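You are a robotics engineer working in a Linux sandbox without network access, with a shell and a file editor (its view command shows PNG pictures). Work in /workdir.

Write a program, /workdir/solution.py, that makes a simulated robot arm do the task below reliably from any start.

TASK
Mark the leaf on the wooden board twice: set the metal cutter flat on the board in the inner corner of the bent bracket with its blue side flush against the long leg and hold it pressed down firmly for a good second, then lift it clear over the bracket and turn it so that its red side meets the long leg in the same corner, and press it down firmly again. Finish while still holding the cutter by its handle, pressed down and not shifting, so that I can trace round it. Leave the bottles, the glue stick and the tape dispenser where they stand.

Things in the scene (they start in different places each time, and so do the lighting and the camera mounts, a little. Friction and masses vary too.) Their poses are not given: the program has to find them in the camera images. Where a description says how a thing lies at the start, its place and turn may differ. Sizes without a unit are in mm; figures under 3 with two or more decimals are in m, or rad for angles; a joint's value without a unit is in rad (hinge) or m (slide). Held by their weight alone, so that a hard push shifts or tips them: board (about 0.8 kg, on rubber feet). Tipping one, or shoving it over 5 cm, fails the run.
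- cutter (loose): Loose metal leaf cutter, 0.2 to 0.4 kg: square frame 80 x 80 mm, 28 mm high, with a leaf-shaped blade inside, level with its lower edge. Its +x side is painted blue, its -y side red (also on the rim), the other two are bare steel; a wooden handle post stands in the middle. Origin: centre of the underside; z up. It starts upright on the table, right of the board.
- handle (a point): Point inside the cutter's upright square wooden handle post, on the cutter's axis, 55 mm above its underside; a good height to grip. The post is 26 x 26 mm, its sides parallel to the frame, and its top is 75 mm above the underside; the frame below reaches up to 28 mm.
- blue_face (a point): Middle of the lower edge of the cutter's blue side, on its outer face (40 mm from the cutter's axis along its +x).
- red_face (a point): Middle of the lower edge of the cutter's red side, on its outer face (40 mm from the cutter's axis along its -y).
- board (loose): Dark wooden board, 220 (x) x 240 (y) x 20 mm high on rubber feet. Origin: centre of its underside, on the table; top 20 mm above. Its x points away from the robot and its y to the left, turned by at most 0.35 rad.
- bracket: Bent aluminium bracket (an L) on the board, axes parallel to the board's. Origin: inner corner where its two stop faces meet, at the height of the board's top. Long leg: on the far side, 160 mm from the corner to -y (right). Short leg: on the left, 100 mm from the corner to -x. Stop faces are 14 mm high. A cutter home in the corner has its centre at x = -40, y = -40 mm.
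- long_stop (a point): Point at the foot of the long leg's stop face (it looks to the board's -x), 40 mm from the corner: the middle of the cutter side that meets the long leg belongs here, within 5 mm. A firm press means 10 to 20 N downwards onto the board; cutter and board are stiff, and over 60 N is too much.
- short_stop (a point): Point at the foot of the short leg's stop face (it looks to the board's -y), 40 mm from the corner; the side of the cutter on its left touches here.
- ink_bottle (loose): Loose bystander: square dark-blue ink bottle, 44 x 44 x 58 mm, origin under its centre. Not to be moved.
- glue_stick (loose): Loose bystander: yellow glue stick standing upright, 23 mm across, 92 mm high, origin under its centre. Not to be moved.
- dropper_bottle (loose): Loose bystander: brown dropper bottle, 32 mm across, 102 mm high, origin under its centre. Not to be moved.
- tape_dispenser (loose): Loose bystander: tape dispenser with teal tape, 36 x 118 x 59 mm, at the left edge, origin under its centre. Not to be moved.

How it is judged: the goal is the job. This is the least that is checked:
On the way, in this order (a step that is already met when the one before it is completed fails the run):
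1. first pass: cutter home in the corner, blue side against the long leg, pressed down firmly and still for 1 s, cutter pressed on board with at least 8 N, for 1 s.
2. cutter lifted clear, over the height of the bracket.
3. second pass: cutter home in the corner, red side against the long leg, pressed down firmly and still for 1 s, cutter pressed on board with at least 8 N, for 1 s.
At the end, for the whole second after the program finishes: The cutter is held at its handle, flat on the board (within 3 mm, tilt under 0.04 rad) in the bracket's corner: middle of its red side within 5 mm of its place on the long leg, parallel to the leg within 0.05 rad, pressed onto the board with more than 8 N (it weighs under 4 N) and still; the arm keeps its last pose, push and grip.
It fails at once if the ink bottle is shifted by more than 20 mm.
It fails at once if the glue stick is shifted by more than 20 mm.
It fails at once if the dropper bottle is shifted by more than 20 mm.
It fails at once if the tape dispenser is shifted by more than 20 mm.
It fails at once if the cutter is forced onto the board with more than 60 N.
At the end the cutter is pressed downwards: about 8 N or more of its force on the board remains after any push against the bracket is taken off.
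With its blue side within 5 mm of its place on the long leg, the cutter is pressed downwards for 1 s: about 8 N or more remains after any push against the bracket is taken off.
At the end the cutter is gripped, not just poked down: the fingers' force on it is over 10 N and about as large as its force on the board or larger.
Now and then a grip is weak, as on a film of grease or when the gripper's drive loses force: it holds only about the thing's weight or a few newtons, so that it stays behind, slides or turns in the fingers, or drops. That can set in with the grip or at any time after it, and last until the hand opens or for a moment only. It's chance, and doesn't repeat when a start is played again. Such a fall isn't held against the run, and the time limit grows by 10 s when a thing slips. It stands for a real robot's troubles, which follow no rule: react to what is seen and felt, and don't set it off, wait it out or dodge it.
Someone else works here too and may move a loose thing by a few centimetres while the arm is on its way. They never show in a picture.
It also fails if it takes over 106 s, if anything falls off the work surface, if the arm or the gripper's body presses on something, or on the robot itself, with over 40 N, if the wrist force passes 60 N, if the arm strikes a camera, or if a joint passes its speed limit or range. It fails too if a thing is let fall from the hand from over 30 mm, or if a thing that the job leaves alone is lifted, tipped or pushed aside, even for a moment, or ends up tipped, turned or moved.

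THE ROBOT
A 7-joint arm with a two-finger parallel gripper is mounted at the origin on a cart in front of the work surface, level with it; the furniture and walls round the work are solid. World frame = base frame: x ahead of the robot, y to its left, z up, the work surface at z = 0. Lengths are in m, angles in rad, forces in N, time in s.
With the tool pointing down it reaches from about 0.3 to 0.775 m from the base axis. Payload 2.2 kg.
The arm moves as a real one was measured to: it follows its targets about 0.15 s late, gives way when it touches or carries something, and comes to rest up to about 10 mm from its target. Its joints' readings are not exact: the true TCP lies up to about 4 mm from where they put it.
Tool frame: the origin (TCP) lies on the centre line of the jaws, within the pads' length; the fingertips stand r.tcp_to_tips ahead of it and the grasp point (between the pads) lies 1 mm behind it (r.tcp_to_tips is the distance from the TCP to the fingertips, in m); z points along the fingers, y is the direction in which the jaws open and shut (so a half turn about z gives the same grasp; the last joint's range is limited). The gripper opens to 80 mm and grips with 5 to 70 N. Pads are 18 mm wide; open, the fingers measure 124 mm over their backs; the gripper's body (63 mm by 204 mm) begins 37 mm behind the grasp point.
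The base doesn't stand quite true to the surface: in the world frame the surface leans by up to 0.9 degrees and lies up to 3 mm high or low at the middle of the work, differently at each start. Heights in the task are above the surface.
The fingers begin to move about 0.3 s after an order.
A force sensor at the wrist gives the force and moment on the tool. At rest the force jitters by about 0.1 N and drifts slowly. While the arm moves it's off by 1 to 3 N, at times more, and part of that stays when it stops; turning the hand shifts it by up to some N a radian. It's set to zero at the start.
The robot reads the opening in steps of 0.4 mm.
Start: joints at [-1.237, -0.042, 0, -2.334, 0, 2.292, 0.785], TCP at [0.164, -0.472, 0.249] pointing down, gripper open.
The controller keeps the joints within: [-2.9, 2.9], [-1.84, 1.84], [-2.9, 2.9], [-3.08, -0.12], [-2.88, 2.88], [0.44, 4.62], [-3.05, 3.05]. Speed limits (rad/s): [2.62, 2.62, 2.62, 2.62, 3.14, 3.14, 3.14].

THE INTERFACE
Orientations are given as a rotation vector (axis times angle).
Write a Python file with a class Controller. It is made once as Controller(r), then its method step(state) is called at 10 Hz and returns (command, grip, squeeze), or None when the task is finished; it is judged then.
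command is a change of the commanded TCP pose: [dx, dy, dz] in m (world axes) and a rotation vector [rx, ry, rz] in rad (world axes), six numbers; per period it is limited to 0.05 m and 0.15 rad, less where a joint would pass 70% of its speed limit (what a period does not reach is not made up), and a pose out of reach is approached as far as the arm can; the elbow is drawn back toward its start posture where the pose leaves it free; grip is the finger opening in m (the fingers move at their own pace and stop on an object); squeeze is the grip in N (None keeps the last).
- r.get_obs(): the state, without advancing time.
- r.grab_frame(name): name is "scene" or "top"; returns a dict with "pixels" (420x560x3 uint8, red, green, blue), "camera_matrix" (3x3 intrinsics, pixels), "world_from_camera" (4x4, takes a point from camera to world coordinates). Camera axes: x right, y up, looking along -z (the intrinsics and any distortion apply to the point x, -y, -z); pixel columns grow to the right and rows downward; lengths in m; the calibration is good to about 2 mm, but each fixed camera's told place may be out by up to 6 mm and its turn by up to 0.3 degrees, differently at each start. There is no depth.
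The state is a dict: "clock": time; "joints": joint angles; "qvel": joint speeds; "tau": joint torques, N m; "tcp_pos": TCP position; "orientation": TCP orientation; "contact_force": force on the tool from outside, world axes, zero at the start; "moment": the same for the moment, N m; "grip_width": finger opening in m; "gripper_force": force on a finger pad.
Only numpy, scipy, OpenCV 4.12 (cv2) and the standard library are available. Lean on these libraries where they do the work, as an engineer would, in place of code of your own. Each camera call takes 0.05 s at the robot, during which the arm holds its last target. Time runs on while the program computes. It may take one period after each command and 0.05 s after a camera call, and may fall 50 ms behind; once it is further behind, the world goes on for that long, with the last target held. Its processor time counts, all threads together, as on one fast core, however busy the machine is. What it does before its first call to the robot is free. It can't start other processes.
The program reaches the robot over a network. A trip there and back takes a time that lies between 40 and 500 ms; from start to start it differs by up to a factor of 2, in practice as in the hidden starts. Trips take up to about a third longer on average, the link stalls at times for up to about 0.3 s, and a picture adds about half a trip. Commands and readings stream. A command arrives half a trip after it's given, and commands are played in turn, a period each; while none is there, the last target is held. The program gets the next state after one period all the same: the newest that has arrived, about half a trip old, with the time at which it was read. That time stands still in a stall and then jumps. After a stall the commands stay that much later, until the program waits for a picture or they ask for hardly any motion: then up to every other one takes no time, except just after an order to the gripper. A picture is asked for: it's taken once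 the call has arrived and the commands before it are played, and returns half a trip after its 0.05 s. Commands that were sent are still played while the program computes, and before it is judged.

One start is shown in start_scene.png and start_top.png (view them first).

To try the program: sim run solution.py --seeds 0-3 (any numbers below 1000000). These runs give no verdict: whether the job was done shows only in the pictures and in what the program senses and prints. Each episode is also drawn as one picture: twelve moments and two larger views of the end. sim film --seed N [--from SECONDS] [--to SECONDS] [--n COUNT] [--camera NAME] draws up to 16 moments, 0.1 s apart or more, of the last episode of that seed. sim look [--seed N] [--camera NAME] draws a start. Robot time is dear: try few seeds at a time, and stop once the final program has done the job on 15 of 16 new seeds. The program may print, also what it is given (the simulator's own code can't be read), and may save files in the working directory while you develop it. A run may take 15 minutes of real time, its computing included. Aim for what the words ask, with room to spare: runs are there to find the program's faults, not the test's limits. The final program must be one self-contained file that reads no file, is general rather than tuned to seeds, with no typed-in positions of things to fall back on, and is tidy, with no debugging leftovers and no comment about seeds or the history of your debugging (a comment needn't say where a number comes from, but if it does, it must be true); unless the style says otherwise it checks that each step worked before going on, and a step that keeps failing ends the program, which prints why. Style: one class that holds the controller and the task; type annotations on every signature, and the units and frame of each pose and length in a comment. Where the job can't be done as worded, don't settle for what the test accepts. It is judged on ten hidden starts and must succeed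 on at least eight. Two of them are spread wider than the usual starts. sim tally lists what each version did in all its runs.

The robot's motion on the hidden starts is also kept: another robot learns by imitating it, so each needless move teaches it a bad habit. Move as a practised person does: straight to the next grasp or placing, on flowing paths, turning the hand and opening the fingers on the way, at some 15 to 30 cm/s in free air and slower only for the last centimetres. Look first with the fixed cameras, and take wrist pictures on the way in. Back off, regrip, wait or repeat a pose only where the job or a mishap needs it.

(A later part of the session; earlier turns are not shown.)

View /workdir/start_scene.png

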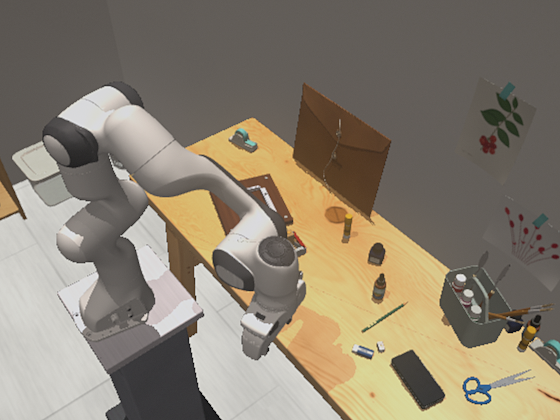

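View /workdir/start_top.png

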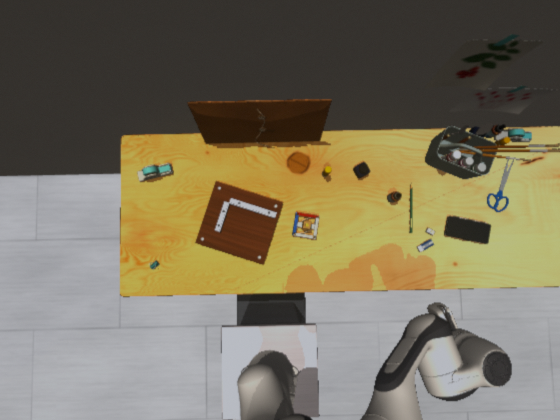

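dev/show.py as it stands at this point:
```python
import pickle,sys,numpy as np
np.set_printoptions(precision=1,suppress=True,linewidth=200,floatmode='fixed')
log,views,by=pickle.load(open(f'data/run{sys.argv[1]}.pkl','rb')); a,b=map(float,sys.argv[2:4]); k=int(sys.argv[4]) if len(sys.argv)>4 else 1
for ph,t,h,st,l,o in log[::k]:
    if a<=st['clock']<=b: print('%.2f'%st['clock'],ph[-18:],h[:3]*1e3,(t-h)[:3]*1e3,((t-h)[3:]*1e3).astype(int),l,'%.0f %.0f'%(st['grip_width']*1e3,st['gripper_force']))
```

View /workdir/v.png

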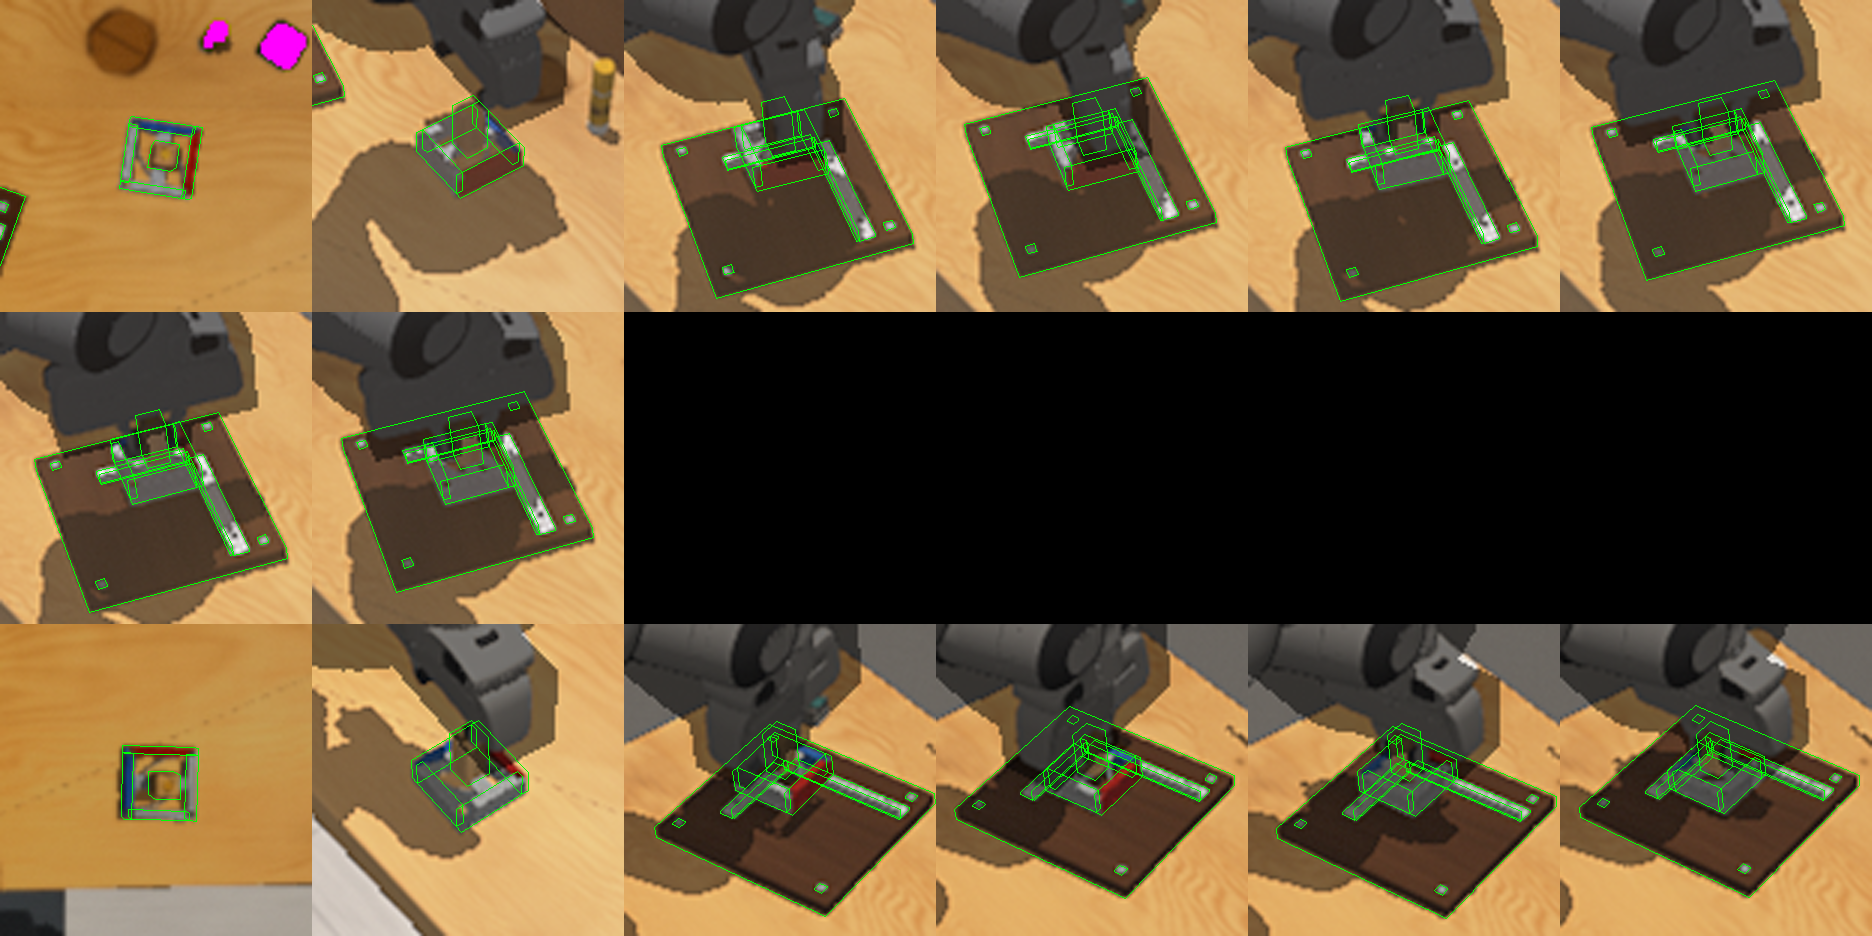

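```bash
cd /workdir; python3 dev/show.py 0 8.5 23 2; python3 dev/show.py 1 17 24 2; cat > dev/bm.py <<'E'
import pickle,sys,numpy as np
for s in sys.argv[1:]:
    log,views,by=pickle.load(open(f'data/run{s}.pkl','rb'))
    print(s,'board',[tuple((p[[0,1,3]]*1e3).round().astype(int).tolist()) for v in views for b,g,p in v['fits'] if b and p is not None])
E
python3 dev/bm.py 0 1
```

```text
8.53 own/set_down/glide [467.7 149.3 111.6] [-0.2  3.0  6.7] [-15  21 -20] [0.0 0.0 0.0] 26 60
8.82 own/set_down/glide [467.4 150.2 111.6] [-0.8 -3.8  0.1] [-16  21 -20] [0.2 0.0 0.4] 26 60
9.02 own/set_down/glide [467.5 149.8 111.6] [ -0.9  -3.5 -16.5] [-15  21 -20] [-0.0 -0.0 -0.2] 26 60
9.22 own/set_down/glide [466.6 146.0 109.7] [ -0.0   0.3 -31.2] [ -8  22 -20] [-0.2  0.7  0.2] 26 60
9.41 own/set_down/glide [462.7 141.3 103.7] [  4.0   5.1 -31.9] [ -2  22 -17] [ 0.3  0.5 -1.6] 26 60
9.62 own/set_down/glide [459.8 142.1  87.7] [ 10.4   6.0 -16.1] [ -3  19 -18] [-1.3 -0.5 -0.7] 26 60
9.82 own/set_down/glide [461.7 142.3  79.2] [15.4  8.9 -7.6] [ -2  11 -10] [ 1.5  1.2 -8.5] 26 60
10.01 own/set_down/glide [462.3 142.6  79.3] [18.2 10.3 -7.7] [-3 11 -6] [ 1.3  1.1 -6.5] 26 60
10.22 mark/press/bear [467.3 144.7  79.2] [15.1  9.3 -7.9] [-4  9 -2] [ 1.7  1.2 -6.4] 26 60
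10.42 mark/press/bear [472.7 147.7  79.1] [10.0  6.3 -7.1] [-4  4  1] [ 2.7  2.1 -8.3] 26 60
10.62 mark/press/bear [473.0 148.3  79.1] [ 8.0  5.7 -6.2] [-3  4  2] [ 4.4  3.0 -9.5] 26 60
10.81 mark/press/bear [473.3 148.9  79.1] [ 5.8  4.6 -4.5] [-1  4  2] [  7.0   5.0 -13.1] 26 60
11.02 mark/press/bear [473.3 148.9  79.0] [ 4.3  3.6 -3.4] [0 4 2] [  7.1   5.9 -15.7] 26 60
11.22 mark/press/bear [473.3 148.9  79.1] [ 1.3  3.2 -3.7] [0 5 2] [  7.3   5.7 -14.7] 26 60
11.98 mark/press/hold [473.2 148.9  79.1] [ 1.4  3.2 -3.7] [1 6 3] [  4.4   4.2 -13.5] 26 60
12.18 mark/press/hold [473.2 148.9  79.1] [ 1.4  3.2 -3.7] [1 6 3] [  4.7   4.2 -13.5] 26 60
12.38 mark/press/hold [473.2 148.9  79.0] [ 1.4  3.2 -3.7] [1 6 3] [  4.7   4.2 -13.1] 26 60
12.58 mark/press/hold [473.2 148.9  79.1] [ 1.4  3.2 -3.7] [1 6 3] [  4.5   4.2 -13.4] 26 60
12.78 carry/travel/glide [473.2 148.9  79.0] [ 1.4  3.2 -2.2] [1 6 3] [  4.6   4.3 -13.6] 26 60
12.98 carry/travel/glide [473.2 148.9  79.0] [ 1.4  3.2 25.4] [1 6 3] [  4.7   4.2 -13.6] 26 60
13.18 carry/travel/glide [473.2 148.9  79.1] [ 1.3  3.2 42.0] [25  6  3] [  4.3   3.9 -12.0] 26 60
13.38 carry/travel/glide [473.4 149.2  81.0] [ 0.4  3.0 40.1] [162   6   3] [1.8 1.4 2.5] 26 60
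13.57 carry/travel/glide [475.9 149.8 102.1] [-3.4  2.4 18.9] [402   6   7] [-0.3 -0.1  0.5] 26 60
13.78 carry/travel/glide [477.9 149.9 118.8] [-6.8  2.4  2.3] [602   3  14] [-0.1  0.3 -1.7] 26 60
13.98 carry/travel/glide [474.2 149.4 116.3] [-4.5  3.0  4.7] [694   5   7] [ 0.9  1.3 -1.7] 26 60
14.18 carry/travel/glide [472.7 152.4 116.0] [-4.3  0.1  5.1] [717   1   4] [ 1.0  0.4 -0.4] 26 60
14.38 carry/travel/glide [471.5 153.0 115.5] [-4.4 -0.5  5.5] [714  -5   3] [-0.4  2.6 -0.6] 26 60
14.57 carry/travel/glide [470.5 153.0 115.0] [-4.0 -0.5  6.1] [597  -7   3] [-0.5  2.7 -0.5] 26 60
14.78 carry/travel/glide [469.1 153.4 114.4] [-2.8 -0.9  6.7] [341  -9   2] [-0.3  2.6 -1.1] 26 60
14.98 mark/carry/wait [468.2 153.3 113.9] [-1.9 -0.8  7.1] [141 -11   3] [0.0 3.1 0.5] 26 60
15.68 own/set_down/glide [468.0 153.3 113.8] [-3.4 -5.3  5.1] [ 20 -13   4] [-0.4 -0.2 -0.1] 26 60
15.88 own/set_down/glide [467.9 153.3 113.8] [-5.0 -9.6 -7.0] [ 20 -13   4] [-0.3  0.0 -0.0] 26 60
16.09 own/set_down/glide [467.3 152.7 113.2] [ -4.3  -9.0 -24.8] [ 19 -14   3] [-0.3 -0.9 -0.6] 26 60
16.28 own/set_down/glide [462.7 144.9 108.6] [  0.2  -1.2 -32.4] [ 20 -23  -6] [-0.4  0.6  0.2] 26 60
16.49 own/set_down/glide [457.5 140.6  99.4] [  6.6   3.6 -25.4] [ 21 -25  -6] [ 0.1  0.0 -0.9] 26 60
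16.69 own/set_down/glide [455.6 141.0  82.3] [14.4  6.0 -8.3] [ 18 -27  -4] [ 1.3 -0.4  0.6] 26 60
16.88 own/set_down/glide [457.4 141.3  79.8] [18.4  8.4 -5.8] [ 16 -19   0] [ 0.2  0.4 -4.8] 26 60
17.09 own/set_down/glide [458.5 141.8  79.7] [18.5  8.5 -5.7] [ 15 -16   0] [ 0.6  0.9 -4.6] 26 60
17.29 mark/press/bear [464.5 144.4  79.5] [15.6  7.3 -7.1] [ 13 -10   3] [ 0.9  0.9 -3.9] 26 60
17.50 mark/press/bear [471.2 147.2  79.3] [ 9.1  5.2 -6.0] [11 -4  6] [ 1.8  0.7 -6.7] 26 60
17.69 mark/press/bear [471.4 147.7  79.3] [ 7.1  4.2 -5.4] [10 -3  5] [ 3.6  2.3 -7.2] 26 60
17.89 mark/press/bear [471.8 148.4  79.3] [ 7.4  4.6 -5.8] [ 8 -2  4] [ 5.0  2.2 -8.4] 26 60
18.09 mark/press/bear [472.0 148.9  79.2] [ 8.4  4.8 -5.9] [ 6 -1  3] [ 4.2  2.4 -7.6] 26 60
18.29 mark/press/bear [471.9 148.9  79.2] [ 7.8  4.6 -5.2] [5 0 2] [ 3.6  2.0 -7.8] 26 60
18.49 mark/press/bear [472.1 149.3  79.2] [ 7.4  4.6 -5.3] [4 0 1] [ 4.1  2.6 -7.8] 26 60
18.69 mark/press/bear [472.4 150.0  79.2] [ 8.0  5.0 -5.7] [3 1 1] [ 4.2  2.3 -7.1] 26 60
18.89 mark/press/bear [472.4 150.0  79.2] [ 7.8  5.2 -4.9] [2 1 0] [ 4.3  2.2 -7.9] 26 60
19.09 mark/press/bear [472.4 150.2  79.2] [ 7.6  4.8 -5.3] [1 2 0] [ 3.5  2.5 -6.4] 26 60
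19.27 mark/press/bear [472.7 151.0  79.2] [ 7.6  5.2 -5.5] [0 3 0] [ 4.2  2.1 -7.0] 26 60
19.48 mark/press/bear [472.8 151.2  79.2] [ 7.8  5.6 -5.4] [0 3 0] [ 4.2  2.0 -6.5] 26 60
19.69 mark/press/bear [472.8 151.3  79.2] [ 7.5  4.9 -4.8] [1 4 0] [ 3.8  2.7 -7.9] 26 60
19.88 mark/press/bear [472.8 151.3  79.2] [ 5.3  4.4 -8.0] [ 1  4 -1] [ 4.8  4.1 -9.2] 26 60
20.09 mark/press/bear [472.8 151.3  79.2] [ 4.7  4.0 -8.3] [ 1  4 -1] [  4.9   4.3 -10.0] 26 60
20.29 mark/press/bear [472.8 151.3  79.2] [ 4.5  4.0 -8.1] [ 1  4 -1] [  4.9   4.4 -10.4] 26 60
20.49 mark/press/bear [472.8 151.3  79.2] [  3.3   4.0 -10.3] [ 1  4 -1] [  4.7   3.8 -10.4] 26 60
20.69 mark/press/bear [472.8 151.3  79.2] [  2.8   3.4 -10.8] [ 1  4 -1] [  4.3   3.9 -11.3] 26 60
20.88 mark/press/bear [472.7 151.3  79.1] [  2.9   3.4 -10.8] [ 1  4 -1] [  3.8   3.6 -11.1] 26 60
21.09 mark/press/bear [472.6 151.2  79.0] [  2.7   3.7 -11.7] [ 1  4 -2] [  3.2   3.1 -12.3] 26 60
21.30 mark/press/bear [472.6 151.2  79.0] [  2.4   3.7 -12.5] [ 1  4 -2] [  3.1   2.6 -12.3] 26 60
21.98 carry/travel/glide [472.5 151.1  78.9] [  2.2   3.6 -11.3] [ 1  4 -2] [  2.7   2.9 -14.1] 26 60
22.25 carry/travel/glide [472.5 151.1  78.9] [ 2.1  3.6 17.3] [ 1  4 -2] [  2.8   3.1 -13.7] 26 60
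22.44 carry/travel/glide [472.5 151.1  78.9] [-3.3  1.0 41.8] [ 1  3 -2] [  2.7   2.8 -13.8] 26 60
22.63 carry/travel/glide [473.0 151.6  79.7] [-7.3 -1.1 41.3] [0 5 0] [1.8 1.6 0.5] 26 60
22.85 mark/carry/wait [474.7 152.0  97.5] [-9.0 -1.5 23.5] [ 2  4 -3] [-0.6 -1.2  1.3] 26 60
17.15 own/set_down/glide [563.3 257.0 108.7] [ 0.1 -4.9  6.3] [12 -7 -1] [-0.0 -0.0  0.2] 26 60
17.35 own/set_down/glide [563.3 257.0 108.7] [ 2.5 -8.8 -5.9] [ 8 -7 -1] [ 0.1 -0.1  0.4] 26 60
17.55 own/set_down/glide [563.7 255.5 108.4] [  2.0  -7.3 -24.0] [ 7 -6 -1] [-0.1 -1.0  0.6] 26 60
17.74 own/set_down/glide [565.0 245.7 105.4] [  0.7   2.5 -33.1] [11  1 -7] [-0.3 -0.9 -0.1] 26 60
17.93 own/set_down/glide [560.8 241.9  95.3] [  5.6   7.5 -25.2] [ 10   8 -22] [-0.5 -0.8 -0.2] 26 60
18.15 own/set_down/glide [558.8 242.7  75.7] [10.6 12.3 -5.6] [  6   9 -22] [  6.7   1.1 -19.4] 26 60
18.35 own/set_down/glide [560.7 243.3  76.0] [11.6 17.4 -5.8] [  7   8 -14] [ 1.8  0.8 -7.8] 26 60
18.55 own/set_down/glide [561.5 244.9  76.1] [11.5 17.0 -6.0] [  8   9 -12] [ 1.6  1.1 -5.4] 26 60
18.75 mark/press/bear [564.6 251.7  75.8] [ 9.7 13.1 -6.4] [ 6  8 -6] [ 1.3  1.0 -6.1] 26 60
18.95 mark/press/bear [567.5 256.1  75.7] [ 7.1  9.6 -6.2] [ 7  7 -1] [ 1.0  0.7 -5.9] 26 60
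19.15 mark/press/bear [568.7 257.4  75.6] [ 5.5  7.0 -5.8] [8 7 0] [ 2.3  2.4 -6.7] 26 60
19.36 mark/press/bear [569.6 257.9  75.7] [ 5.5  8.4 -6.2] [5 8 1] [ 2.3  2.0 -6.9] 26 60
19.55 mark/press/bear [569.7 257.9  75.6] [ 5.7  9.9 -6.0] [5 8 1] [ 2.3  1.6 -7.7] 26 60
19.75 mark/press/bear [569.9 258.0  75.7] [ 5.3  8.9 -6.0] [4 7 1] [ 2.4  2.3 -7.0] 26 60
19.96 mark/press/bear [570.6 258.5  75.8] [ 5.2  8.6 -6.1] [3 9 2] [ 2.6  2.9 -7.3] 26 60
20.15 mark/press/bear [570.9 258.6  75.8] [ 5.0  9.9 -5.8] [ 2 10  2] [ 2.9  2.9 -7.6] 26 60
20.34 mark/press/bear [571.0 258.6  75.7] [ 5.1 10.3 -5.8] [2 9 2] [ 2.5  2.4 -7.4] 26 60
20.55 mark/press/bear [571.3 258.8  75.8] [ 4.8  8.9 -8.1] [2 9 3] [ 3.1  3.5 -7.2] 26 60
20.76 mark/press/bear [571.4 258.9  75.8] [ 3.7  7.8 -9.8] [ 2 10  3] [ 4.7  3.9 -9.4] 26 60
20.95 mark/press/bear [571.4 258.8  75.8] [  3.2   7.9 -10.0] [ 2 10  3] [ 4.7  3.6 -9.1] 26 60
21.15 mark/press/bear [571.3 258.7  75.6] [  3.2   8.0 -10.2] [2 8 2] [  4.4   3.1 -10.7] 26 60
21.35 mark/press/bear [571.3 258.6  75.6] [  2.4   7.2 -11.7] [2 8 2] [  4.4   3.1 -11.6] 26 60
21.97 mark/press/hold [571.3 258.6  75.5] [  2.1   6.9 -11.6] [2 7 2] [  4.1   2.8 -13.0] 26 60
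22.24 mark/press/hold [571.3 258.6  75.5] [  2.1   6.9 -11.6] [2 7 1] [  4.1   3.0 -13.1] 26 60
22.45 mark/press/hold [571.3 258.5  75.5] [  2.1   6.9 -11.6] [2 7 1] [  4.1   3.0 -12.9] 26 60
22.65 mark/press/hold [571.3 258.5  75.4] [  2.1   6.9 -11.6] [2 7 1] [  4.3   3.1 -13.2] 26 60
22.85 mark/press/hold [571.3 258.5  75.4] [  2.1   6.9 -11.6] [2 7 1] [  4.0   3.3 -13.5] 26 60
23.05  [571.3 258.5  75.4] [  2.1   7.0 -11.5] [2 7 1] [  4.0   2.8 -13.9] 26 60
0 board [(461, 146, -343), (462, 154, -348), (461, 154, -349), (460, 154, -347), (460, 152, -347), (460, 151, -348), (461, 152, -351), (461, 152, -351)]
1 board [(559, 253, 313), (566, 250, 311), (566, 250, 310), (569, 253, 302), (569, 253, 302)]
```

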